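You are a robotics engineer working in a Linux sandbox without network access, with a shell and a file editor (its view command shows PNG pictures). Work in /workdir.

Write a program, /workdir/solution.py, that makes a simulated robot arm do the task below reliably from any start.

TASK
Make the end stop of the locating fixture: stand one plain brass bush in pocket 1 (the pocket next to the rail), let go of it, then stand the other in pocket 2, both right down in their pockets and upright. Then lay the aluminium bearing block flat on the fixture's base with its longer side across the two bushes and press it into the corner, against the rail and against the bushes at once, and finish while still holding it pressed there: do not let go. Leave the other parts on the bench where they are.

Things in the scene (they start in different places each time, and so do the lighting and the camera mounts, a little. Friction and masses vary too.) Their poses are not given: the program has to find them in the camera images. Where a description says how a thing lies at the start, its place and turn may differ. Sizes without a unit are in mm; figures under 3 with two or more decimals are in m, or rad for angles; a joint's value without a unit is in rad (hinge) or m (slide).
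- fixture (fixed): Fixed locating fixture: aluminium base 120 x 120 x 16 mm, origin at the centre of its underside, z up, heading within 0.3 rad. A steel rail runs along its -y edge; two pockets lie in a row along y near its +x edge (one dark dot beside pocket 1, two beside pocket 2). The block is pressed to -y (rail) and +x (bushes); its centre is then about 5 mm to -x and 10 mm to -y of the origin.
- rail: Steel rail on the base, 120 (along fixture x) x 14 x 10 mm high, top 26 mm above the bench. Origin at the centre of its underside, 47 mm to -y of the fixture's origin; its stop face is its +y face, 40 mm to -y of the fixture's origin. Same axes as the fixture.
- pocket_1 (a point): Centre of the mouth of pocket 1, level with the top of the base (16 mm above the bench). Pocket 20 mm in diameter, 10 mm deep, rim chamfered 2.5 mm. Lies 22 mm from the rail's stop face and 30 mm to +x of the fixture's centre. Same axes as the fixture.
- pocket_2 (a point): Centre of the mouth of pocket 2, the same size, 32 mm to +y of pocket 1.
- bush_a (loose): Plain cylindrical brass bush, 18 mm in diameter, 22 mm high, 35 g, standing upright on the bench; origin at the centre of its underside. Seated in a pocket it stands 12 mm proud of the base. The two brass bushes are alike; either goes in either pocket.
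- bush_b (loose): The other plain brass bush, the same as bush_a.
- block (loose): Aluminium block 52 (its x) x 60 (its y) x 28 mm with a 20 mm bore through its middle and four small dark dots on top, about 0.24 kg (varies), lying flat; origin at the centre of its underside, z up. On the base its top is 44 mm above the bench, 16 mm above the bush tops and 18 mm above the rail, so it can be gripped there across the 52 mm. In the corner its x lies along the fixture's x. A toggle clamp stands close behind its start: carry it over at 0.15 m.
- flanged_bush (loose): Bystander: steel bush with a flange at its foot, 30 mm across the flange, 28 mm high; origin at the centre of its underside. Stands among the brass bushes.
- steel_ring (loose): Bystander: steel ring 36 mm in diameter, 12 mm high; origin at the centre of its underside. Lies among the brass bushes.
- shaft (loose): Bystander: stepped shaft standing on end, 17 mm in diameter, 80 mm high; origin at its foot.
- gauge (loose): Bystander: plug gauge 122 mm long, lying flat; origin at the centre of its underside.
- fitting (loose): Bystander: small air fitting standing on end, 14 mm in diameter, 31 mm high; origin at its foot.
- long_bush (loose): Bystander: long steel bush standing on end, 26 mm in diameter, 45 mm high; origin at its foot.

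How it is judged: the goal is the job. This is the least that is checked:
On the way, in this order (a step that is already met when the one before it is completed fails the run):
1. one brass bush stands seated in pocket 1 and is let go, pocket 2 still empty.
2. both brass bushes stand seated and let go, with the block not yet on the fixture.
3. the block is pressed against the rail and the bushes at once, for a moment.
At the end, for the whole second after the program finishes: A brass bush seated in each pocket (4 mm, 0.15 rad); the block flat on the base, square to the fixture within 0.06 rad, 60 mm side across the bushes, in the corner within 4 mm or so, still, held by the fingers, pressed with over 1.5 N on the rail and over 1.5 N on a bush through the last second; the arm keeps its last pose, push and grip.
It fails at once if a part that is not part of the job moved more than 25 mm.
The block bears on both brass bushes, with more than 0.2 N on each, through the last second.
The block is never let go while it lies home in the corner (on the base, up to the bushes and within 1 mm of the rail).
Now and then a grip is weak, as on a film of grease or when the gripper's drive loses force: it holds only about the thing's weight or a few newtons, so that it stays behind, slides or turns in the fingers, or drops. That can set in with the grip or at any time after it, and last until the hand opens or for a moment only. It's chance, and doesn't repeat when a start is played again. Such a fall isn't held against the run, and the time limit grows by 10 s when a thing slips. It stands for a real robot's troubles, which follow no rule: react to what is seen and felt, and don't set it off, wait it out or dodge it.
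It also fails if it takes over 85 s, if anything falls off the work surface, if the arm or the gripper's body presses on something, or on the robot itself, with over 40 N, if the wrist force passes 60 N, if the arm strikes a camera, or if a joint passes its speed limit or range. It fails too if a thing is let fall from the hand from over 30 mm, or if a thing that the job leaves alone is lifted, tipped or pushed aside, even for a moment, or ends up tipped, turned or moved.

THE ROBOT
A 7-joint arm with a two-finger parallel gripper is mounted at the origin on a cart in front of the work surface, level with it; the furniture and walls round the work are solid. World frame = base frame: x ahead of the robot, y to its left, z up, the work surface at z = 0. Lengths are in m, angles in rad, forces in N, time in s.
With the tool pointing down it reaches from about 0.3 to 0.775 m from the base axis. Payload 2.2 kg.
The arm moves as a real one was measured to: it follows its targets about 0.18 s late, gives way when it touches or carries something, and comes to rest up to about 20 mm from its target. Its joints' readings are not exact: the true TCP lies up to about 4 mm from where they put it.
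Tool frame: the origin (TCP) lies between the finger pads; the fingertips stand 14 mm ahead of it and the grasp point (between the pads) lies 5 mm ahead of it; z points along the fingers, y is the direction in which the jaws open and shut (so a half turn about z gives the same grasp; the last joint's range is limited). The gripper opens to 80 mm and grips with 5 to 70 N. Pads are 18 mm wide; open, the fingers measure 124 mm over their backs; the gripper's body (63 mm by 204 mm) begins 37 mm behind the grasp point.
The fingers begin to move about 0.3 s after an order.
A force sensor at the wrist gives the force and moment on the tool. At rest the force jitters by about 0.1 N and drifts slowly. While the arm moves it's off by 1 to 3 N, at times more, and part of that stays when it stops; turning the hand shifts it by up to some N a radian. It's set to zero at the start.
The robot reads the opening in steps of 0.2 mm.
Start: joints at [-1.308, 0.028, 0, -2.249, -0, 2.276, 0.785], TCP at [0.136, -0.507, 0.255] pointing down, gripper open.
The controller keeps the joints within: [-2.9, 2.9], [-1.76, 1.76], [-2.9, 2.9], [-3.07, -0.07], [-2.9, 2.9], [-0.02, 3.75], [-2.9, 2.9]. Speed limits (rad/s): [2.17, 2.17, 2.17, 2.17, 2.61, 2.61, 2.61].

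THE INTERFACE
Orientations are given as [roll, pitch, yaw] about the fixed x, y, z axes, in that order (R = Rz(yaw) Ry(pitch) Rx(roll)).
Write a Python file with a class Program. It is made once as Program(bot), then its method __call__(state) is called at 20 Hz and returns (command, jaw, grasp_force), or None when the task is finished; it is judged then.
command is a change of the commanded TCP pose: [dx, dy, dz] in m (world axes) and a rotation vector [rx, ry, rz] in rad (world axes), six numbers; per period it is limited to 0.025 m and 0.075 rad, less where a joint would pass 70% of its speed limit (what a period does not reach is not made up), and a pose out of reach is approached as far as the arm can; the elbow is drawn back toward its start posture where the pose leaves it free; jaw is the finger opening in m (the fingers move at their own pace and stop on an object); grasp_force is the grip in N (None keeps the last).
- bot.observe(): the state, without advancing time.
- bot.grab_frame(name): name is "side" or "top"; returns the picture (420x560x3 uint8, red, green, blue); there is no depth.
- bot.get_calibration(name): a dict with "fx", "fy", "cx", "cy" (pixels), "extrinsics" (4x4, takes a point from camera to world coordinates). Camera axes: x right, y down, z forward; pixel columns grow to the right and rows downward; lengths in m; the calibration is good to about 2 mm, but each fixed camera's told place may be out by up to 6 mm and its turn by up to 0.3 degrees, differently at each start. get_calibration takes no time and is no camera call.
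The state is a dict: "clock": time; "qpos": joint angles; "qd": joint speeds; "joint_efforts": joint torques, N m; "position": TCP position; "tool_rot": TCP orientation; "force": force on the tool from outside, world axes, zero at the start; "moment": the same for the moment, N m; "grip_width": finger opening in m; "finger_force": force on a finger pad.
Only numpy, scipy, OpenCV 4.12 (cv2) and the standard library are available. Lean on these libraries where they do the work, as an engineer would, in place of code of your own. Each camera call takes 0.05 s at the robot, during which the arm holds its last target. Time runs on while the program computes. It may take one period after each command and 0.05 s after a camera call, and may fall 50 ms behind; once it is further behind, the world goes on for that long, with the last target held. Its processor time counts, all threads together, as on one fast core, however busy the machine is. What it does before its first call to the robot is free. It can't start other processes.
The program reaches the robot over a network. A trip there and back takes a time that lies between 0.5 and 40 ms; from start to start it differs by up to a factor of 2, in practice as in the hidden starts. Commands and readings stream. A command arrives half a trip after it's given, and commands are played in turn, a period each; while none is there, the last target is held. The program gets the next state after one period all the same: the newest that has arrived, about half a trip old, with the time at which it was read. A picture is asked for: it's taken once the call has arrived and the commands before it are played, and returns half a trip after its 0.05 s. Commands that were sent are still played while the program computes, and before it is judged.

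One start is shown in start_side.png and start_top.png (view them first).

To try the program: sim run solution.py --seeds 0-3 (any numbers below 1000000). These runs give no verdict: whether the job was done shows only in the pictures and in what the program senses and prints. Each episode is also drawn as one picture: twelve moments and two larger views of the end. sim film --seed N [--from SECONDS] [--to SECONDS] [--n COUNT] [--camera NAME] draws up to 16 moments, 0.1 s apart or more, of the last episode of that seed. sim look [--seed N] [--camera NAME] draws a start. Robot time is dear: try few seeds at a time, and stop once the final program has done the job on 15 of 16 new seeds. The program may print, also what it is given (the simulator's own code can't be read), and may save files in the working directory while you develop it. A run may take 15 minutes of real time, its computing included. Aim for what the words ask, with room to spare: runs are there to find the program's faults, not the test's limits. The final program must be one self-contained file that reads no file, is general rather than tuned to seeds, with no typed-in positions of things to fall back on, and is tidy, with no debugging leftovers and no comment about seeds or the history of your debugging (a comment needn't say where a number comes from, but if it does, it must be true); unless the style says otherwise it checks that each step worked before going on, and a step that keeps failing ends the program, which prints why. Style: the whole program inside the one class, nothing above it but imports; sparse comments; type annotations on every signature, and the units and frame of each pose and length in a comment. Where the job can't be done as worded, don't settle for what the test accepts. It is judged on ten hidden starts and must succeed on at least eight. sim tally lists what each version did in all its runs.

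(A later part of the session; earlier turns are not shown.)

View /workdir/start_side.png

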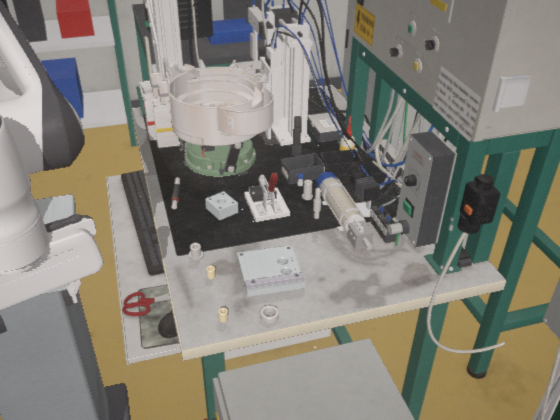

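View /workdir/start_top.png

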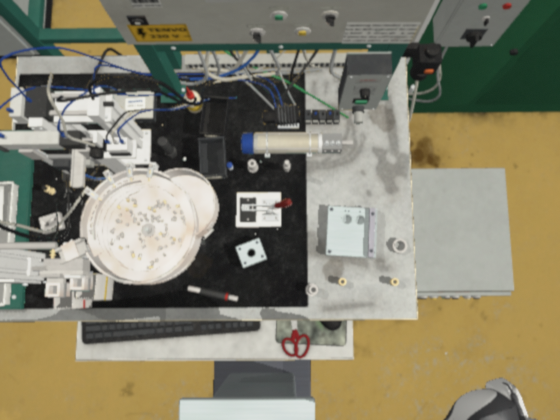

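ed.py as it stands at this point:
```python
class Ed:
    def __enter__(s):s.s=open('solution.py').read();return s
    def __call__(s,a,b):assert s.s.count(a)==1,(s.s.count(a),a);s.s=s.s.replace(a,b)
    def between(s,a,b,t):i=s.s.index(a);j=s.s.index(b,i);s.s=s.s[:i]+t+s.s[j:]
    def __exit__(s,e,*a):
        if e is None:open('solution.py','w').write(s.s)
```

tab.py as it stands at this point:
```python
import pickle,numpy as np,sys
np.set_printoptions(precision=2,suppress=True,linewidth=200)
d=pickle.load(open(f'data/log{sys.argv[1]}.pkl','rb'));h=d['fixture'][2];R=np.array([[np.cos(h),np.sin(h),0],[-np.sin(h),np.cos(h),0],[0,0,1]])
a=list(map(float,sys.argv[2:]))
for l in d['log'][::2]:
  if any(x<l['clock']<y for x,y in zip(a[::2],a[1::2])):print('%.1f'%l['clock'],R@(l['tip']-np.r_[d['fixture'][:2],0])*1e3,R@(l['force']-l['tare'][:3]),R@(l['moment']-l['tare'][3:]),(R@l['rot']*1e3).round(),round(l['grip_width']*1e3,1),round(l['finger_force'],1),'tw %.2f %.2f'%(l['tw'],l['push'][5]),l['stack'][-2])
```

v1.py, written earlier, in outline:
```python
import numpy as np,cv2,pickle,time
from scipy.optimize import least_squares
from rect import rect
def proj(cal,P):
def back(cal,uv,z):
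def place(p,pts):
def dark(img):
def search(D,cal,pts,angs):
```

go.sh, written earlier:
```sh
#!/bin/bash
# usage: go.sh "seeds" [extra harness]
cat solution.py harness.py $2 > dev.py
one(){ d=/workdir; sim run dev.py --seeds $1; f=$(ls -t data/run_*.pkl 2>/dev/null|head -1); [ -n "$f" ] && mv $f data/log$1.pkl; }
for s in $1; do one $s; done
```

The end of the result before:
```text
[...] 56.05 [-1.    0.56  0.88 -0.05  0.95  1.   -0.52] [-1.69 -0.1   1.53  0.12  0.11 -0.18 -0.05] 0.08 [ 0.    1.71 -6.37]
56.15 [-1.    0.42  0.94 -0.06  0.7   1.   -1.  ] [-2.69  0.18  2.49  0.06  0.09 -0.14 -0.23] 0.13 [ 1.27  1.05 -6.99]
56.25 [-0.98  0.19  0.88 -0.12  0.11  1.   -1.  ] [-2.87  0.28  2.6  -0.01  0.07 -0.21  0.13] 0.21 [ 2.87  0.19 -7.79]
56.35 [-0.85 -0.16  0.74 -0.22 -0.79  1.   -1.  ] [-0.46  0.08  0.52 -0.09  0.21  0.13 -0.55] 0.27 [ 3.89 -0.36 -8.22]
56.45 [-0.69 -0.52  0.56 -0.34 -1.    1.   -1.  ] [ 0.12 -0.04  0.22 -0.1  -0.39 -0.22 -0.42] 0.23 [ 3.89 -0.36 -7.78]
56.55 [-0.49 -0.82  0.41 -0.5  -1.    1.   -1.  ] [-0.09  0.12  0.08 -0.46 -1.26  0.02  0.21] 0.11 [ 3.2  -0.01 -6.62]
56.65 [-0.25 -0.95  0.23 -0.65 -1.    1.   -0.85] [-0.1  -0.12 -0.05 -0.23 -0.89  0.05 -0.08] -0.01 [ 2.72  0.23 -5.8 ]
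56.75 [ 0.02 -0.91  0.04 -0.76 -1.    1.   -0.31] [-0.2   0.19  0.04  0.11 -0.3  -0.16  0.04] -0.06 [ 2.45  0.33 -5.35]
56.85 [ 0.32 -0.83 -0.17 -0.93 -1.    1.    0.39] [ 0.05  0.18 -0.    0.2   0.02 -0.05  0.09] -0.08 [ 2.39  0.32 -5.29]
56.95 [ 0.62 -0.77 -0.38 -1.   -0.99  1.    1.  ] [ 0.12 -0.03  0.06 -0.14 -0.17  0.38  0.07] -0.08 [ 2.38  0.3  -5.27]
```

```bash
cd /workdir; python3 - <<'E'
from ed import Ed
with Ed() as r:
    r("[0.65, 0.95, 0.7, 1.4, 0.35, 0.75, 0.46]","[0.6, 0.95, 0.5, 1.4, 0.3, 0.75, 0.46]")
    r("swing = (0.003 + 0.00006 * count) * self._axes(-np.pi / 2 + 0.25 * count)[0] * [0.65, 1.0, 0.0]",
      "swing = (1.0 + count / 90) * self._axes(-2.0 + 0.25 * count)[0] * [0.002, 0.0055, 0.0]")
    r("for count in range(90):","for count in range(100):")
    r("                drive[toward] *= abs(gap) < 0.001\n","                drive[toward] *= abs(gap) < 0.001\n                drive -= np.clip(drive, -0.4, 0.4)\n")
    r("            self.tracked = np.diag([0.0, 0, 0, 1, 1, 0])\n","            self.tracked = np.diag([0.0, 0, 0, 1, 1, 0]) * (stage < 2)\n")
    r("3.5 * self.DT * twist","(0.0, 3.5, 2.0)[stage] * self.DT * twist")
    r("abs(twist) < 0.035 else","abs(twist) < 0.04 else")
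    r("[-26.0, 10.5, 17.0]","[-26.0, 11.0, 17.0]")
E
cat > drop.py <<'E'

class Program(Program):
    # opens the jaws in mid-carry, once for the second bush and once for the block
    done=set()
    def __call__(self,s):
        r=super().__call__(s)
        if r is None:return r
        st=self._stack()
        if '_insert_bush' in st and '_travel' in st and len(self.bushes)==0:
            self.n=getattr(self,'n',0)+1
            if 10<self.n<18 and self.held_width:return r[0],.03,r[2]
        if '_fetch_block' in st and self.held_width and self._tip()[2]>.15:
            self.m=getattr(self,'m',0)+1
            if 4<self.m<12:return r[0],.07,r[2]
        return r
E
./go.sh "24 25 26" drop.py 2>&1 | grep -v "^1 run"
```

```text
seed 24: ran (47.31 s, 1.38 s of it while the program computed)
  peaks (forces smoothed over 0.04 s; joint_speed as a share of its limit): {'wrist_N': 18.77, 'joint_speed': 0.71}
  printed:
     15.1 offset [  5.5365 -10.4685  -0.4645] guess [ 1.3582 -8.3864  0.    ] skew -0.0091
     18.8 in hand [  0.   -0.3 -13.3]
     22.1 work_in dz0 9.5 dz1 -0.2 xy0 [ 0.8 -0.2] xy1 [-0.8 -2.2] 0.5s
     27.9 in hand [  0.   -0.3 -13.9]
    Pocket 2: the part has slipped out of the fingers.
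     29.3 look again
     31.0 saw [(array([ 0.46248006, -0.31243886,  0.0066    ]), np.float64(1.171733061955332))] [ 0.4246 -0.0142  0.028   0.449 ]
    Pocket 2: the hand has run into something.
     34.2 look again
     36.0 saw [(array([ 0.46247613, -0.31239145,  0.0066    ]), np.float64(1.182001489494124))] [ 0.4246 -0.0142  0.028   0.4492]
    Pocket 2: the hand has run into something.
     39.0 look again
     40.8 saw [(array([ 0.46248359, -0.31240466,  0.0066    ]), np.float64(1.1722280373933944))] [ 0.4246 -0.0142  0.028   0.449 ]
    Pocket 2: the hand has run into something.
     43.8 look again
     45.6 saw [(array([ 0.46249042, -0.3123974 ,  0.0066    ]), np.float64(1.171943440360985))] [ 0.4246 -0.0142  0.028   0.4493]
    Stopped: could not seat a bush in pocket 2.
    weak at [(34.2, 7), (39.2, 2)]
seed 24 drawn, picture: /workdir/pics/film_48_24.png
seed 25: ran (68.97 s, 0.77 s of it while the program computed)
  peaks (forces smoothed over 0.04 s; joint_speed as a share of its limit): {'wrist_N': 30.24, 'joint_speed': 0.56}
  printed:
     14.7 offset [ 5.1894 -0.6679 -0.4865] guess [3.3736 4.5243 0.    ] skew -0.0138
     19.2 in hand [ -0.   -0.8 -13.8]
     23.3 work_in dz0 8.0 dz1 0.7 xy0 [ 0.9 -1.2] xy1 [-1.8 -3.2] 0.4s
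     29.1 in hand [  0.    0.6 -13.9]
    Pocket 2: the part has slipped out of the fingers.
     30.5 look again
     32.2 saw [(array([ 0.46175198, -0.2755458 ,  0.0086    ]), None)] [ 0.4222 -0.0836  0.028   0.2926]
     37.0 in hand [ -0.   -0.5 -14.1]
     40.6 work_in dz0 10.0 dz1 0.9 xy0 [0.9 0.2] xy1 [-0.9 -2.3] 0.5s
    Block: the part has slipped out of the fingers.
     50.0 look again
     51.7 saw [] [ 0.4316 -0.1964  0.0256  1.0453]
     60.4 side 0
     61.9 landed z 34.1769 0.3627
     67.7 home err [ 1.9 -2.8  0.6] load [-25.6  10.1  16.1] twist -0.0035 rot [ 0.0004  0.0005 -0.0028]
    Done: the block is held against the rail and both bushes.
    weak at [(48.4, 27)]
seed 25 drawn, picture: /workdir/pics/film_49_25.png
seed 26: ran (87.34 s, 1.12 s of it while the program computed)
  peaks (forces smoothed over 0.04 s; joint_speed as a share of its limit): {'wrist_N': 29.92, 'joint_speed': 0.71}
  printed:
     15.2 offset [ 7.1336 -7.0462 -0.258 ] guess [ 1.6899 -3.1865  0.    ] skew -0.0021
     19.5 in hand [  0.   -0.2 -13.9]
     23.1 work_in dz0 10.1 dz1 0.4 xy0 [ 0.5 -0.6] xy1 [-1.6 -3.3] 0.4s
     29.2 in hand [  0.   -0.3 -13.9]
    Pocket 2: the part has slipped out of the fingers.
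     30.6 look again
     32.4 saw [(array([ 0.46902871, -0.30142132,  0.0066    ]), np.float64(0.9703803924025416))] [ 0.4401 -0.0077  0.028  -0.1333]
     42.0 look again
     44.3 saw [(array([ 0.61254204, -0.21654639,  0.027     ]), None)] [ 0.4401 -0.0077  0.028  -0.1333]
     49.0 in hand [  0.    0.6 -13.1]
     51.8 work_in dz0 -0.3 dz1 -0.3 xy0 [ 0.4 -0.5] xy1 [ 0.4 -0.5] 0.0s
    Block: the part has slipped out of the fingers.
     61.5 look again
     63.4 saw [] [ 0.5221 -0.3587  0.0256  0.7789]
     72.0 side 0
     73.5 landed z 33.9088 0.0914
    Pressing: the block slips in the fingers.
     80.6 landed z 34.533 0.7156
     86.0 home err [ 1.3 -0.6  0.4] load [-25.6  10.   16.1] twist 0.0002 rot [ 0.0011  0.0015 -0.0182]
    Done: the block is held against the rail and both bushes.
    weak at [(60.0, 25)]
seed 26 drawn, picture: /workdir/pics/film_50_26.png
```

```bash
cd /workdir; python3 tab.py 24 32.8 34.5 | cut -c1-140; python3 -c "
import pickle,numpy as np,cv2
from v1 import proj
np.set_printoptions(precision=2,suppress=True,linewidth=200)
for s in (24,26):
  L=pickle.load(open(f'data/log{s}.pkl','rb'))['log'];l=max(L,key=lambda l:abs(l['qd']/[2.17,2.17,2.17,2.17,2.61,2.61,2.61]).max());print(l['clock'],l['qd'],l['qpos'],l['goal'],l['stack'])
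T=[]
for s,c in ((24,[.4625,-.3124,.007]),(26,[.469,-.3014,.007])):
  d=pickle.load(open(f'data/log{s}.pkl','rb'))
  for t,n,im in [f for f in d['frames'] if 30<f[0]<34][:2]:
    u,v=proj(d['cal'][n],np.array(c)).astype(int);T.append(cv2.resize(im[v-35:v+35,u-40:u+40,::-1],None,fx=8,fy=8,interpolation=cv2.INTER_CUBIC))
cv2.imwrite('/tmp/a.png',np.vstack([np.hstack(T[:2]),np.hstack(T[2:])]))"; sim film --seed 24 --from 33 --to 34.5 --n 4
```

View /tmp/a.png

```text
32.8 [-93.46 -28.38  64.52] [-0.5   0.43  0.41] [ 0.65 -0.29  0.01] [ 76. -16.  33.] 32.0 0.0 tw -0.08 0.00 _move
32.9 [-84.26 -24.31  58.83] [0.15 1.14 0.09] [ 0.69 -0.25 -0.01] [53. -8. 21.] 32.0 0.0 tw -0.10 0.00 _move
33.0 [-79.97 -24.35  54.19] [0.71 1.05 0.66] [ 0.69 -0.29  0.01] [38. -8. 15.] 32.0 0.0 tw -0.06 0.00 _move
33.1 [-80.29 -27.38  49.25] [-0.43  0.73  0.82] [ 0.65 -0.24 -0.02] [31. -7.  9.] 32.0 0.0 tw -0.09 0.00 _move
33.2 [-81.61 -30.5   42.9 ] [-0.56  0.42  0.92] [ 0.62 -0.22 -0.02] [28. -7.  5.] 32.0 0.0 tw -0.04 0.00 _move
33.3 [-82.47 -31.87  35.33] [-0.58  0.37  0.52] [ 0.63 -0.23 -0.02] [27. -7.  3.] 32.0 0.0 tw -0.05 0.00 _move
33.4 [-82.65 -31.96  28.53] [-0.59  0.75  0.08] [ 0.66 -0.24 -0.01] [26. -6.  3.] 32.0 0.0 tw -0.07 0.00 _settle
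33.5 [-82.11 -32.04  27.83] [-4.61  1.49  5.55] [ 0.4   0.66 -0.43] [20. -4.  1.] 32.0 2.2 tw -1.39 0.00 _settle
33.6 [-80.47 -30.7   27.86] [-0.22 -0.06  1.13] [ 0.64 -0.21 -0.02] [15. -3.  1.] 32.0 0.0 tw -0.07 0.00 _settle
33.7 [-77.5  -28.46  26.21] [-0.88  0.25  2.06] [ 0.61 -0.16 -0.05] [10. -2.  3.] 32.0 0.3 tw -0.05 0.00 _settle
33.8 [-76.52 -28.03  25.43] [-3.06  3.09  5.55] [ 0.73  0.44 -0.39] [3. 2. 0.] 32.0 3.0 tw -0.57 0.00 _move
33.9 [-76.61 -27.93  25.61] [-1.46  1.96  3.48] [ 0.65  0.09 -0.2 ] [ 1.  4. -0.] 32.0 1.6 tw -0.37 0.00 _move
34.0 [-76.48 -28.12  25.3 ] [-4.39  4.6   7.41] [ 0.87  0.65 -0.53] [1. 3. 0.] 32.0 4.1 tw -0.79 0.00 _move
34.1 [-76.43 -28.09  25.06] [-5.94  5.93 10.98] [ 0.65  1.02 -0.72] [ 1.  1. -1.] 32.0 5.8 tw -1.23 0.00 _move
34.2 [-76.37 -28.09  24.77] [-8.01  7.78 16.03] [ 0.53  1.48 -0.95] [ 0. -0. -4.] 31.8 8.5 tw -1.63 0.00 _move
34.3 [-76.29 -28.06  25.18] [-5.89  5.77  8.2 ] [ 0.95  0.98 -0.72] [-1. -1. -4.] 31.8 4.6 tw -1.55 0.00 _move
34.4 [-76.62 -27.9   25.92] [-0.53  0.76  1.05] [ 0.82 -0.16 -0.06] [-1. -1. -3.] 32.0 0.3 tw -0.26 0.00 _move
32.3083 [ 0.86  0.31 -0.36  0.03 -1.09  0.25  1.85] [-0.67  0.24 -0.13 -2.4  -0.34  2.72 -1.05] [ 0.41 -0.34  0.08 -0.31 -0.35] ['_job', '_seat_bush', '_stand_bush_up', '_travel', '_move', '_tick']
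33.6083 [ 0.76  0.27 -0.25  0.01 -0.94  0.24  1.86] [-0.69  0.23 -0.12 -2.38 -0.26  2.68 -1.1 ] [ 0.4  -0.34  0.09 -0.42 -0.32] ['_job', '_seat_bush', '_stand_bush_up', '_travel', '_move', '_tick']
picture: /workdir/pics/part_0_24.png
```

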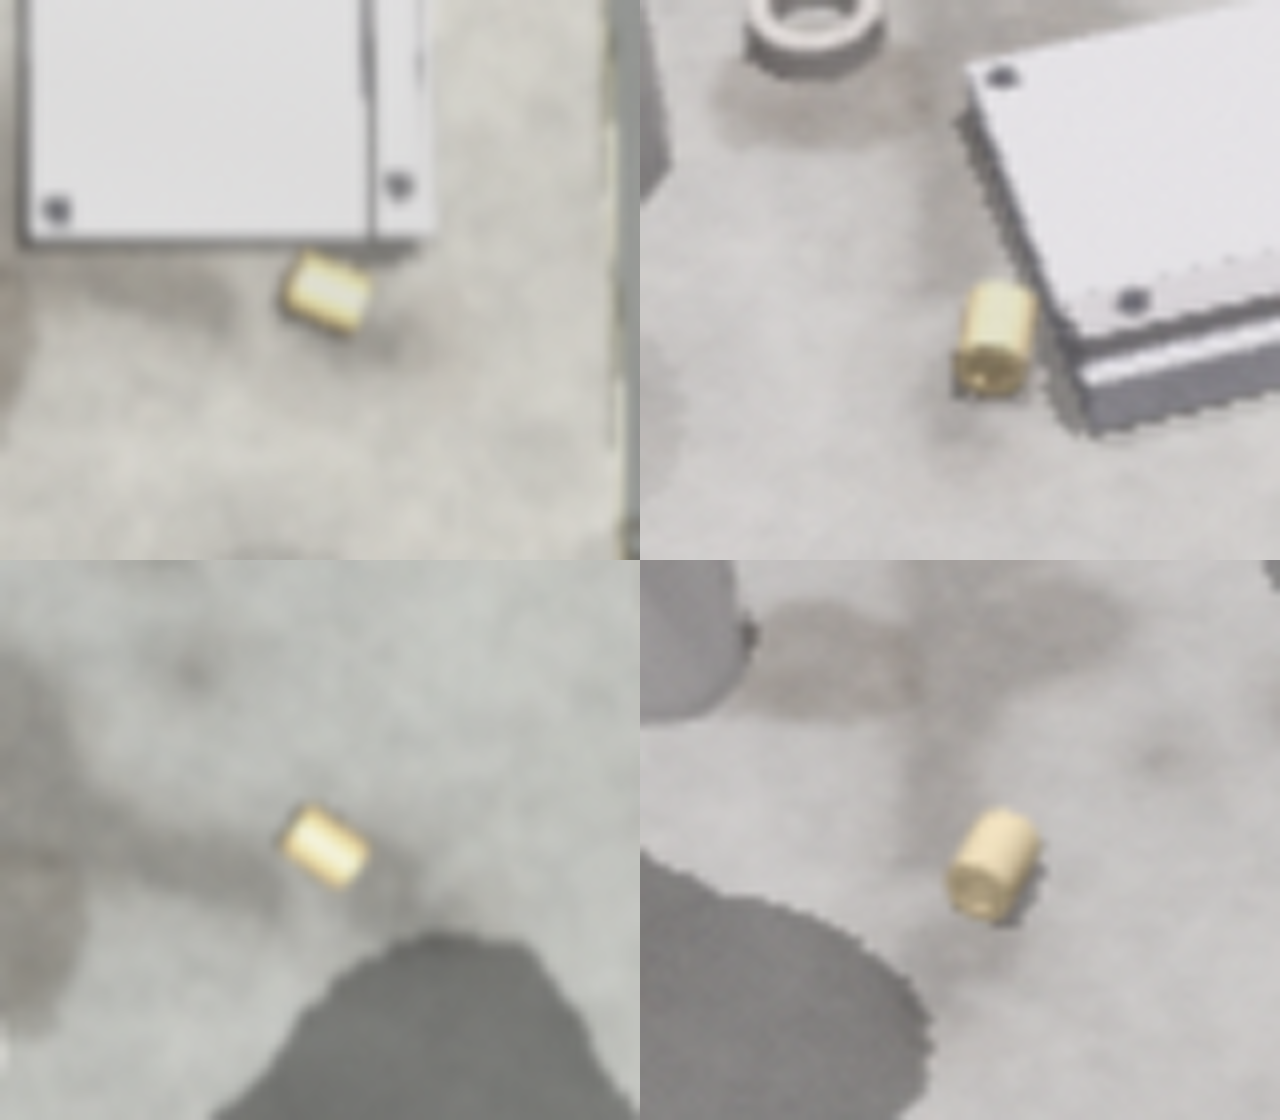

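```bash
cd /workdir && cat -n solution.py | sed -n 1,450p
```

```bash
cd /workdir && cat -n solution.py | sed -n 451,900p
```

```bash
cd /workdir && cat harness.py go.sh drop.py ed.py; sim tally | tail -40
```

```text
     1	from collections import deque
     2	from typing import Any, Generator
     3	
     4	import cv2
     5	import numpy as np
     6	from scipy import ndimage
     7	from scipy.optimize import least_squares
     8	from scipy.spatial import cKDTree
     9	from scipy.spatial.transform import Rotation
    10	from scipy.special import expit
    11	
    12	
    13	class Program:
    14	    """Seats two bushes in the fixture, then holds the block pressed into the corner.
    15	
    16	    Units are m, rad, N and s throughout. Frames:
    17	      scene: the world as the top camera tells it, the fixture's underside at z = 0.
    18	        The arm is registered to it by touching the fixture.
    19	      fixture, block: origin at the centre of the underside, z up.
    20	    A flat pose is [x, y, heading] in the scene. A hand pose is [x, y, z, heading, tilt]:
    21	    the point between the fingertips in the scene, the direction of the jaw axis, and
    22	    the turn about that axis away from pointing down.
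    23	    """
    24	
    25	    class Fault(Exception):
    26	        """A step did not work."""
    27	
    28	    Steps = Generator[np.ndarray, None, Any]  # yields one command per period
    29	
    30	    DT = 0.05  # s
    31	    TRIES = 4
    32	    GRIP_FORCE = 65.0  # N
    33	    UP = np.array([0.0, 0.0, 1.0])
    34	
    35	    # Fixture features, m, fixture frame.
    36	    BASE_HALF, BASE_TOP, RAIL_TOP, RAIL_FACE = 0.060, 0.016, 0.026, -0.040
    37	    POCKET_FLOOR = 0.006
    38	    POCKETS = np.array([[0.030, -0.018, 0.016], [0.030, 0.014, 0.016]])
    39	    SCREWS = np.array([[0.052, 0.052, 0.016], [-0.052, 0.052, 0.016],
    40	                       [0.045, -0.047, 0.026], [-0.045, -0.047, 0.026]])
    41	    BASE_PLAIN = np.array([[-0.03, 0.03, 0.016], [-0.03, -0.01, 0.016], [0.0, 0.04, 0.016]])
    42	    CORNER = np.array([-0.004, -0.010, 0.016])  # block origin when pressed home
    43	    LANDING = np.array([-0.013, -0.001, 0.016])  # set-down spot, clear of rail and pockets
    44	
    45	    # Part sizes, m; block points in the block frame.
    46	    BUSH_RADIUS, BUSH_BORE, BUSH_HEIGHT = 0.009, 0.004, 0.022
    47	    BLOCK_SIDES, BLOCK_HEIGHT = (0.052, 0.060), 0.028
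    48	    CLAMP_LENGTH, CLAMP_HALF_THICK = 0.12, 0.009
    49	    BLOCK_DOTS = np.array([[x, y, 0.028] for x in (-0.018, 0.018) for y in (-0.022, 0.022)])
    50	    BLOCK_PLAIN = np.array([[0.018, 0, 0.028], [-0.018, 0, 0.028],
    51	                            [0, 0.021, 0.028], [0, -0.021, 0.028]])
    52	
    53	    # Hand, m: fingertips ahead of the TCP, half sizes of the shut fingertips, grip depths.
    54	    TIP_AHEAD, TIP_HALF_WIDTH, TIP_HALF_THICK = 0.014, 0.009, 0.0144
    55	    BODY_HALF = np.array([0.103, 0.032])  # along and across the jaw axis
    56	    BUSH_GRIP, BLOCK_GRIP = 0.009, 0.010
    57	    BUSH_JAW, FULL_JAW = 0.032, 0.080
    58	
    59	    # Heights of a carried part's underside above the bench, m.
    60	    BUSH_CARRY, BLOCK_CARRY = 0.040, 0.150
    61	    RETREAT = np.array([-0.03, -0.035, 0.0, 0.0, 0.0])  # from the block's start, out from under the bowl
    62	    PARK = np.array([0.28, -0.42, 0.15])  # m, scene: the tips out of both cameras' way
    63	
    64	    BARE_BENCH = -0.0024  # m, scene z of the bench beside the black mat
    65	
    66	    # Part of the bench that is searched, m, scene frame.
    67	    CELL = 0.002
    68	    GRID = np.stack(np.meshgrid(np.arange(0.335, 0.73, CELL), np.arange(-0.415, 0.10, CELL),
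    69	                                [0.0], indexing="ij"), axis=-1)[:, :, 0]
    70	
    71	    # Arm model: modified DH rows (a in m, d in m, alpha in rad), the approximate stiffness
    72	    # of its controller (N m/rad, N/m) and the joint friction that is fed forward (N m).
    73	    LINKS = np.array([[0, 0, 0, 0.0825, -0.0825, 0, 0.088], [0.333, 0, 0.316, 0, 0.384, 0, 0],
    74	                      np.array([0, -1, 1, 1, -1, 1, 1]) * np.pi / 2]).T
    75	    JOINT_STIFFNESS = np.diag([40.0, 30, 50, 25, 35, 25, 10])
    76	    TOOL_STIFFNESS = np.diag([400.0, 400, 400, 15, 15, 15])
    77	    FRICTION = 0.85 * np.array([0.6, 0.95, 0.5, 1.4, 0.3, 0.75, 0.46])
    78	
    79	    # Loads on the block, N, fixture axes: on the rail, on the bushes too, then in full. A light
    80	    # rail load lets it square up on both bushes; the down-force keeps it from tipping over them.
    81	    LOADS = np.array([[0.0, 6.0, 5.0], [-26.0, 6.0, 17.0], [-26.0, 11.0, 17.0]])
    82	
    83	    def __init__(self, bot: Any) -> None:
    84	        self.bot = bot
    85	        self.cameras = {name: bot.get_calibration(name) for name in ("top", "side")}
    86	        self.state = bot.observe()
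    87	        self.skew, self.offset = Rotation.identity(), np.zeros(3)  # scene to arm frame; m
    88	        self.goal = np.r_[self._tip(), self.state["tool_rot"][2] - np.pi / 2, 0.0]  # hand pose
    89	        self.trail = deque([self.goal.copy()] * 8, maxlen=8)
    90	        self.sent = (np.array(self.state["position"]), self._turn())  # TCP pose, arm frame
    91	        self.trim = np.zeros(6)  # m and rad added to the goal, world axes
    92	        self.slip = np.zeros(7)  # each joint's last direction of travel, -1 to 1
    93	        self.push = np.zeros(6)  # N and N m the tool is to exert, world axes
    94	        self.lean = np.zeros(6)  # m and rad added to the goal to exert it
    95	        self.tracked = np.eye(6)  # projects onto the directions under position control
    96	        self.wrenches = deque([np.zeros(6)], maxlen=5)
    97	        self.tare = np.zeros(6)
    98	        self.jaw = 0.0  # m
    99	        self.held_width = 0.0  # m, 0 while the hand is empty
   100	        self.program = self._job()
   101	
   102	    def __call__(self, state: dict) -> tuple[np.ndarray, float, float] | None:
   103	        self.state = state
   104	        self.wrenches.append(np.r_[state["force"], state["moment"]])
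   105	        try:
   106	            return next(self.program), self.jaw, self.GRIP_FORCE
   107	        except StopIteration:
   108	            print("Done: the block is held against the rail and both bushes.")
   109	        except self.Fault as why:
   110	            print(f"Stopped: {why}.")
   111	        return None
   112	
   113	    # ---- The job ----
   114	
   115	    def _job(self) -> Steps:
   116	        self._find_fixture()
   117	        self._survey()
   118	        if len(self.bushes) < 2 or self.block is None:
   119	            raise self.Fault("the two brass bushes and the block are not all in view")
   120	        yield from self._register_arm()
   121	        for pocket in (0, 1):
   122	            yield from self._seat_bush(pocket)
   123	        yield from self._fit_block()
   124	
   125	    def _register_arm(self) -> Steps:
   126	        """Finds self.offset and self.skew by touching the base's top, the rail and the base's -x side."""
   127	        along, across = self._axes(self.fixture[2])[:2]
   128	        contact_y = self.RAIL_FACE + self.TIP_HALF_WIDTH
   129	        yield from self._move(self._at([0.005, -0.014, 0.065]), self._at([0.005, -0.014, self.BASE_TOP + 0.010]))
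   130	        yield from self._touch(-self.UP, 0.020, "the base")
   131	        self._shift_offset((self._tip()[2] - self.BASE_TOP) * self.UP)
   132	
   133	        yield from self._move(self._at([0.007, -0.015, self.BASE_TOP + 0.006]),
   134	                              self._at([0.045, -0.020, self.BASE_TOP + 0.005]))
   135	        yield from self._touch(-across, 0.026, "the rail")
   136	        self._shift_offset((self._tip_on_fixture()[1] - contact_y) * across)
   137	        first = self._tip_on_fixture()
   138	        yield from self._move(self._at([0.042, contact_y + 0.006, self.BASE_TOP + 0.006]),
   139	                              self._at([-0.045, contact_y + 0.006, self.BASE_TOP + 0.005]))
   140	        yield from self._touch(-across, 0.012, "the rail")
   141	        run, rise = (first - self._tip_on_fixture())[:2]
   142	        self.skew = Rotation.from_euler("z", np.clip(rise / run, -0.025, 0.025))
   143	        self._shift_offset(self.skew.apply(self._tip() - self._at([first[0] - run, contact_y, self._tip()[2]])[:3]))
   144	
   145	        contact_x = -self.BASE_HALF - self.TIP_HALF_THICK
   146	        lane = max(np.arange(-0.025, 0.046, 0.005), key=self._lane_clearance)
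   147	        for gap in (0.009, 0.017):
   148	            yield from self._move(self.goal + np.r_[0.005 * across + 0.013 * self.UP, 0.0, 0.0],
   149	                                  self._at([contact_x - gap, lane, 0.033]),
   150	                                  self._at([contact_x - gap, lane, self.BASE_TOP + 0.004]))
   151	            if not (yield from self._feel(-self.UP, 0.008)):
   152	                break
   153	        else:
   154	            raise self.Fault("no room to touch the side of the base")
   155	        yield from self._touch(along, gap + 0.014, "the side of the base")
   156	        if self._tip()[2] > self.BASE_TOP - 0.002:
   157	            raise self.Fault("the fingers have ridden up the side of the base")
   158	        self._shift_offset((self._tip_on_fixture()[0] - contact_x) * along)
   159	        yield from self._move(self._at([contact_x - 0.004, lane, self._tip()[2] + 0.004]),
   160	                              self._at([contact_x - 0.004, lane, 0.045]))
   161	
   162	    def _seat_bush(self, pocket: int) -> Steps:
   163	        for _ in range(self.TRIES):
   164	            try:
   165	                if not self.bushes:
   166	                    raise self.Fault("no loose brass bush is in view")
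   167	                centre, lying_heading = self.bushes.pop(0)
   168	                if lying_heading is not None:
   169	                    yield from self._stand_bush_up(centre, lying_heading)
   170	                    yield from self._look_again()
   171	                    continue
   172	                foot_in_hand = yield from self._pick_bush(centre)
   173	                yield from self._insert_bush(pocket, foot_in_hand)
   174	                if not self._seated(pocket):
   175	                    raise self.Fault("the bush is not seen seated")
   176	                return
   177	            except self.Fault as why:
   178	                print(f"Pocket {pocket + 1}: {why}.")
   179	                yield from self._look_again()
   180	                if self._seated(pocket):
   181	                    return
   182	        raise self.Fault(f"could not seat a bush in pocket {pocket + 1}")
   183	
   184	    def _pick_bush(self, centre: np.ndarray) -> Steps:
   185	        """Lifts the upright bush at centre (scene); returns its foot from the tips (hand axes)."""
   186	        headings = np.arange(-1.9, 1.25, 0.1)
   187	        heading = headings[np.argmax([self._grasp_merit(centre, h) for h in headings])]
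   188	        top = centre[2] + self.BUSH_HEIGHT / 2
   189	        self.jaw = self.BUSH_JAW
   190	        yield from self._travel(np.r_[centre[:2], top + 0.012, heading, 0.0])
   191	        tip = yield from self._lift(np.r_[centre[:2], top - self.BUSH_GRIP, heading, 0.0],
   192	                                    2 * self.BUSH_RADIUS, self.BUSH_CARRY)
   193	        return self._axes(heading) @ (centre - self.BUSH_HEIGHT / 2 * self.UP - tip) * [0, 1, 1]
   194	
   195	    def _insert_bush(self, pocket: int, foot_in_hand: np.ndarray) -> Steps:
   196	        """Puts the held bush down in its pocket and lets go; foot_in_hand is in m, hand axes."""
   197	        heading = self._bush_heading()
   198	        mouth = self._to_scene(self.fixture, self.POCKETS[pocket]) - foot_in_hand @ self._axes(heading)
   199	        depth = self.BASE_TOP - self.POCKET_FLOOR
   200	        yield from self._travel(np.r_[mouth + 0.014 * self.UP, heading, 0.0], height=self.BUSH_CARRY - foot_in_hand[2])
   201	        yield from self._feel(-self.UP, 0.014 + depth + 0.001, speed=0.022, aimed=True)
   202	        yield from self._work_in(mouth, depth)
   203	        yield from self._release(self.BUSH_JAW - 0.004)
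   204	        yield from self._rise(0.075)
   205	        yield from self._wait(0.1)
   206	
   207	    def _work_in(self, mouth: np.ndarray, depth: float) -> Steps:
   208	        """Presses down in a growing spiral until the bush is in. With the tips at mouth (m, scene)
   209	        its foot should be at the mouth of a pocket that is depth (m) deep."""
   210	        seated_z, entered_z = mouth[2] - depth + 0.001, mouth[2] - depth / 2
   211	        self.tracked = np.diag([1.0, 1, 0, 1, 1, 1])
   212	        self.push[2] = -3.0
   213	        heights = deque(maxlen=8)
   214	        for count in range(100):
   215	            z = self._tip()[2]
   216	            heights.append(z)
   217	            if z < seated_z or (z < entered_z and len(heights) == heights.maxlen and heights[0] - z < 0.0002):
   218	                self._relax()
   219	                return
   220	            self.push[2] = np.clip(self.push[2] - 2.5 * self.DT * (8.0 - self._load()[2]), -12.0, 0.0)
   221	            if z < entered_z:
   222	                self.goal[:2] = self._tip()[:2]
   223	            else:
   224	                # Wider along the pads, where the jaws have not centred the bush.
   225	                swing = (1.0 + count / 90) * self._axes(-2.0 + 0.25 * count)[0] * [0.002, 0.0055, 0.0]
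   226	                self.goal[:2] = (mouth + swing @ self._axes(self.goal[3]))[:2]
   227	            yield from self._tick()
   228	        raise self.Fault("the bush does not enter the pocket")
   229	
   230	    def _stand_bush_up(self, centre: np.ndarray, axis_heading: float) -> Steps:
   231	        """Grips a lying bush (centre in the scene) aslant and stands it on the base."""
   232	        pick_tilt, place_tilt = -0.5, 0.85
   233	        heading = self._reachable(axis_heading + np.pi / 2)
   234	        tip = centre + np.array([0.0, 0.0, -0.003]) @ self._axes(heading)
   235	        self.jaw = self.BUSH_JAW
   236	        yield from self._travel(np.r_[tip + 0.020 * self.UP, heading, pick_tilt], height=0.055)
   237	        yield from self._lift(np.r_[tip, heading, pick_tilt], 2 * self.BUSH_RADIUS, 0.045)
   238	        spot = self._at([-0.025, 0.015, self.BASE_TOP + 0.022])[:3]
   239	        yield from self._travel(np.r_[spot, 0.0, place_tilt], height=0.06)
   240	        yield from self._touch(-self.UP, 0.020, "the base")
   241	        yield from self._release(self.BUSH_JAW + 0.01)
   242	
   243	    def _fit_block(self) -> Steps:
   244	        for _ in range(self.TRIES):
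   245	            try:
   246	                if self.block is None:
   247	                    raise self.Fault("the block is not in view")
   248	                side = max((0, 1), key=self._block_grasp_merit)
   249	                origin_in_hand = yield from self._fetch_block(side)
   250	                yield from self._land_block(side, origin_in_hand)
   251	                return
   252	            except self.Fault as why:
   253	                print(f"Block: {why}.")
   254	                yield from self._look_again()
   255	                for pocket in (0, 1):
   256	                    if not self._seated(pocket):
   257	                        raise self.Fault(f"the bush in pocket {pocket + 1} is no longer seated")
   258	        raise self.Fault("could not press the block into the corner")
   259	
   260	    def _fetch_block(self, side: int) -> Steps:
   261	        """Grips the block across BLOCK_SIDES[side] and carries it over the landing spot;
   262	        returns its origin from the tips (m, hand axes)."""
   263	        top, heading = self.block[:3], self.block[3] - side * np.pi / 2
   264	        grasp = np.r_[top - self.BLOCK_GRIP * self.UP, heading, 0.0]
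   265	        above = np.r_[top + 0.009 * self.UP, heading, 0.0]
   266	        far = np.linalg.norm(top[:2] - self.fixture[:2]) > 0.12
   267	        self.jaw = self.FULL_JAW
   268	        yield from self._travel(above + far * self.RETREAT, height=above[2] + 0.008)
   269	        yield from self._move(above)
   270	        self.jaw = self.BLOCK_SIDES[side] + 0.016
   271	        tip = yield from self._lift(grasp, self.BLOCK_SIDES[side], 0.024)
   272	        origin = self._axes(heading) @ (top - self.BLOCK_HEIGHT * self.UP - tip) * [0, 1, 1]
   273	        landing = self._block_pose(self.LANDING, side, origin)
   274	        out = self.goal + far * (self.RETREAT + [0, 0, 0.025, 0, 0])
   275	        z = max((self.BLOCK_CARRY if far else self.BUSH_CARRY) - origin[2], out[2])
   276	        yield from self._move(out, np.r_[out[:2], z, out[3:]], np.r_[landing[:2], z, landing[3:]],
   277	                              landing + [0, 0, 0.018, 0, 0])
   278	        return origin
   279	
   280	    def _land_block(self, side: int, origin_in_hand: np.ndarray) -> Steps:
   281	        """Sets the block on the base and presses it home, gripping it afresh if it slips."""
   282	        landing = self._block_pose(self.LANDING, side, origin_in_hand)
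   283	        yield from self._feel(-self.UP, 0.021, speed=0.022, threshold=4.0)
   284	        shift = abs(self._tip()[2] - landing[2])
   285	        if shift > 0.006:
   286	            raise self.Fault("the block has turned or slid in the fingers")
   287	        if shift > 0.0015:
   288	            origin_in_hand = yield from self._regrip_block(side, origin_in_hand)
   289	        for _ in range(self.TRIES - 1):
   290	            home = self._block_pose(self.CORNER, side, origin_in_hand)
   291	            home[2] = self._tip()[2]
   292	            try:
   293	                yield from self._press_home(home)
   294	                return
   295	            except self.Fault as why:
   296	                print(f"Pressing: {why}.")
   297	                origin_in_hand = yield from self._regrip_block(side, origin_in_hand)
   298	        raise self.Fault("the block does not stay pressed")
   299	
   300	    def _regrip_block(self, side: int, origin_in_hand: np.ndarray) -> Steps:
   301	        """Grips the block anew on the base; returns its new origin from the tips (m, hand axes).
   302	        A finger's flat first drags it clear of the corner, so that it is never let go at home."""
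   303	        self._relax()
   304	        self.held_width = 0.0
   305	        x, y, _ = self._to_local(self.fixture, self._tip() + origin_in_hand @ self._axes(self.goal[3]))
   306	        spot = np.array([min(x, self.CORNER[0]), max(y, self.CORNER[1]), self.BASE_TOP])
   307	        spot[side] = self.LANDING[side] + (-0.002, 0.002)[side]
   308	        clear = self.goal.copy()
   309	        clear[:3] += (spot - [x, y, 0.0])[side] * self._axes(self.fixture[2])[side]
   310	        yield from self._move(clear, limit=45.0)
   311	        yield from self._settle(0.003)
   312	        yield from self._release(self.BLOCK_SIDES[side] + 0.014)
   313	        yield from self._grasp(self._block_pose(spot, side, self._block_origin()), self.BLOCK_SIDES[side])
   314	        return np.array([0.0, 0.0, self.BASE_TOP - self._tip()[2]])
   315	
   316	    def _block_origin(self) -> np.ndarray:
   317	        """The block's origin from the tips when it is gripped as planned, m, hand axes."""
   318	        return (self.BLOCK_GRIP - self.BLOCK_HEIGHT) * self.UP
   319	
   320	    def _block_pose(self, point: np.ndarray, side: int, origin_in_hand: np.ndarray) -> np.ndarray:
   321	        """Hand pose that holds the block square to the fixture, its origin at point (fixture frame)."""
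   322	        heading = self.fixture[2] - side * np.pi / 2
   323	        return np.r_[self._to_scene(self.fixture, point) - origin_in_hand @ self._axes(heading), heading, 0.0]
   324	
   325	    def _press_home(self, home: np.ndarray) -> Steps:
   326	        """Loads the rail, then the bushes; home is the hand pose expected in the corner."""
   327	        axes = self._axes(self.fixture[2])
   328	        self.push[2] = -4.0
   329	        for stage, wanted in enumerate(self.LOADS):
   330	            # Position control is left only for staying level and, at first, off the bushes.
   331	            on_bushes = stage > 0
   332	            self.tracked = np.diag([0.0, 0, 0, 1, 1, 0]) * (stage < 2)
   333	            self.tracked[:3, :3] = (not on_bushes) * np.outer(axes[0], axes[0])
   334	            toward = 0 if on_bushes else 1
   335	            steady = 0
   336	            for _ in range(140):
   337	                gap = axes[toward] @ (home[:3] - self.goal[:3])
   338	                self.goal[:3] += np.clip(gap, -0.001, 0.001) * axes[toward]
   339	                load = axes @ self._load()[:3]
   340	                error = (wanted - load) * [on_bushes, 1, 1]
   341	                drive = error.copy()
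   342	                drive[2] = max(self.LOADS[0, 2], wanted[2] * load[0] / self.LOADS[-1, 0]) - load[2]
   343	                drive[toward] *= abs(gap) < 0.001
   344	                drive -= np.clip(drive, -0.4, 0.4)
   345	                self.push[:3] -= self.DT * np.clip(2.0 * drive, -16.0, 16.0) @ axes
   346	                twist = self._twist_on_block() * on_bushes
   347	                self.push[5] = np.clip(self.push[5] + (0.0, 3.5, 2.0)[stage] * self.DT * twist, -1.8, 1.8)
   348	                steady = steady + 1 if np.all(abs(error) < [3.0, 1.5, 3.5]) and abs(twist) < 0.04 else 0
   349	                if steady >= 3:
   350	                    break
   351	                yield from self._tick()
   352	                self._check_block_grip(home)
   353	            else:
   354	                raise self.Fault("the block does not take the load")
   355	        self.tracked = np.zeros((6, 6))
   356	        for _ in range(12):
   357	            yield from self._tick()
   358	            self._check_block_grip(home)
   359	        if np.any(abs(axes @ self._load()[:3] - self.LOADS[-1]) > [6.0, 3.0, 6.0]) or abs(self._twist_on_block()) > 0.10:
   360	            raise self.Fault("the load on the block does not hold")
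   361	        if not self._grip_is_firm():
   362	            raise self.Fault("the grip has gone weak")
   363	        if np.any(abs(self._axes(home[3]) @ (self._tip() - home[:3]))[:2] > [0.003, 0.009]):
   364	            raise self.Fault("the block is not in the corner")
   365	
   366	    def _twist_on_block(self) -> float:
   367	        """Moment (N m) about the upright line where rail and bushes share the load evenly."""
   368	        load = self._load()
   369	        pivot = self._to_scene(self.fixture, self.CORNER + [0.0, 0.006, 0.0])
   370	        return load[5] + np.cross(self._tip() - pivot, load[:3])[2]
   371	
   372	    def _check_block_grip(self, home: np.ndarray) -> None:
   373	        axes, miss = self._axes(self.fixture[2]), self._tip() - home[:3]
   374	        overrun = max(axes[0] @ miss, -axes[1] @ miss)
   375	        if overrun > 0.009 or abs(miss[2]) > 0.0018 or abs(self.state["grip_width"] - self.held_width) > 0.0015:
   376	            raise self.Fault("the block slips in the fingers")
   377	
   378	    def _look_again(self) -> Steps:
   379	        """Sets down whatever is still held, clears the view and surveys the bench anew."""
   380	        self._relax()
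   381	        try:
   382	            if self.held_width:
   383	                if np.linalg.norm(self._tip_on_fixture()[:2] - self.LANDING[:2]) > 0.02:
   384	                    spot = self._at(self.LANDING + 0.032 * self.UP)[:3]
   385	                    yield from self._travel(np.r_[spot, self.goal[3], 0.0], height=0.06)
   386	                yield from self._feel(-self.UP, max(self._tip()[2] - self.BASE_TOP - 0.006, 0.0), speed=0.025)
   387	                yield from self._release(self.held_width + 0.014)
   388	        except self.Fault as why:
   389	            print(f"Setting down: {why}.")
   390	            if self.held_width:
   391	                raise
   392	        z = max(self.goal[2], self._support(self.goal[:3]) + self.BLOCK_HEIGHT + 0.012)
   393	        yield from self._move(np.r_[self.goal[:2], z, self.goal[3:]],
   394	                              np.r_[self.PARK, np.clip(self.goal[3], -1.5, 0.3), 0.0])
   395	        self._survey()
   396	
   397	    # ---- Clearances ----
   398	
   399	    def _bush_heading(self) -> float:
   400	        """Jaw heading at the pockets: near the fixture's x, swung away from the parts behind it."""
   401	        return self.fixture[2] + np.clip(-0.1 - self.fixture[2], -0.3, 0.0)
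   402	
   403	    def _lane_clearance(self, lane: float) -> float:
   404	        """Free space (m) round the fingers beside the base's -x side, at fixture y = lane."""
   405	        spot = self._to_scene(self.fixture, np.array([-self.BASE_HALF - 0.028, lane, 0.0]))
   406	        return min(cKDTree(self.clutter).query(spot[:2])[0], 0.035) - 0.05 * abs(lane + 0.015)
   407	
   408	    def _grasp_merit(self, centre: np.ndarray, heading: float) -> float:
   409	        """Rates a jaw heading for the bush at centre (scene): room first, then little turning.
   410	        A bush on the mat's edge may lean; jaws that close across the edge square it up."""
   411	        along, across = self._axes(heading)[:2]
   412	        things = np.vstack([self.clutter, self._fixture_obstacles(centre)])
   413	        things = things[np.linalg.norm(things - centre[:2], axis=1) > self.BUSH_RADIUS + 0.007]
   414	        fingers = cKDTree(things).query(centre[:2] + np.outer([-0.023, 0.023], along[:2]))[0].min() - 0.012
   415	        body = 3.0 * (self._clamp_clearance(np.r_[centre, heading]) - 0.006)
   416	        step = np.ptp(np.minimum(self._support(centre + np.outer([-0.008, 0.008], across)), 0.0))
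   417	        return min(fingers, body, 0.010) - 0.002 * abs(heading - self._bush_heading()) - 4.0 * step
   418	
   419	    def _block_grasp_merit(self, side: int) -> float:
   420	        """Rates gripping across BLOCK_SIDES[side]: the short side, unless the clamp is in the way."""
   421	        start = self._clamp_clearance(np.r_[self.block[:3], self.block[3] - side * np.pi / 2])
   422	        end = self._clamp_clearance(self._block_pose(self.LANDING, side, self._block_origin()))
   423	        return min(start, end + 0.008, 0.002) - 0.001 * side
   424	
   425	    def _clamp_clearance(self, pose: np.ndarray) -> float:
   426	        """Gap (m) in plan between the toggle clamp and the hand's body at a hand pose."""
   427	        outside = np.abs(self._to_local(pose[[0, 1, 3]], self.clamp)[:, :2]) - self.BODY_HALF
   428	        gaps = np.linalg.norm(np.maximum(outside, 0.0), axis=1) + np.minimum(outside.max(axis=1), 0.0)
   429	        return gaps.min() - self.CLAMP_HALF_THICK
   430	
   431	    def _fixture_obstacles(self, centre: np.ndarray) -> np.ndarray:
   432	        """Points (x, y, scene) of the fixture in the way of a grasp at centre (scene)."""
   433	        points = self.GRID.reshape(-1, 3)
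   434	        local = self._to_local(self.fixture, points)
   435	        inside = np.abs(local[:, :2]).max(axis=1) < self.BASE_HALF
   436	        if centre[2] > self.BASE_TOP:
   437	            inside &= local[:, 1] < self.RAIL_FACE
   438	        return np.vstack([points[inside, :2], self.filled])
   439	
   440	    # ---- Motion ----
   441	
   442	    def _tick(self) -> Steps:
   443	        """Sends one command: the goal, plus feedback on the pose, plus friction and push feedforward."""
   444	        if self.held_width and self.state["grip_width"] < self.held_width - 0.004:
   445	            self.held_width = 0.0
   446	            raise self.Fault("the part has slipped out of the fingers")
   447	        self.trail.append(self.goal.copy())
   448	        due = np.mean(list(self.trail)[:5], axis=0)  # where the lagging arm should be by now
   449	        error = np.r_[due[:3] - self._tip(), (self._hand_turn(due) * self._turn().inv()).as_rotvec()]
   450	        bound = np.repeat([0.005, 0.02], 3)
```

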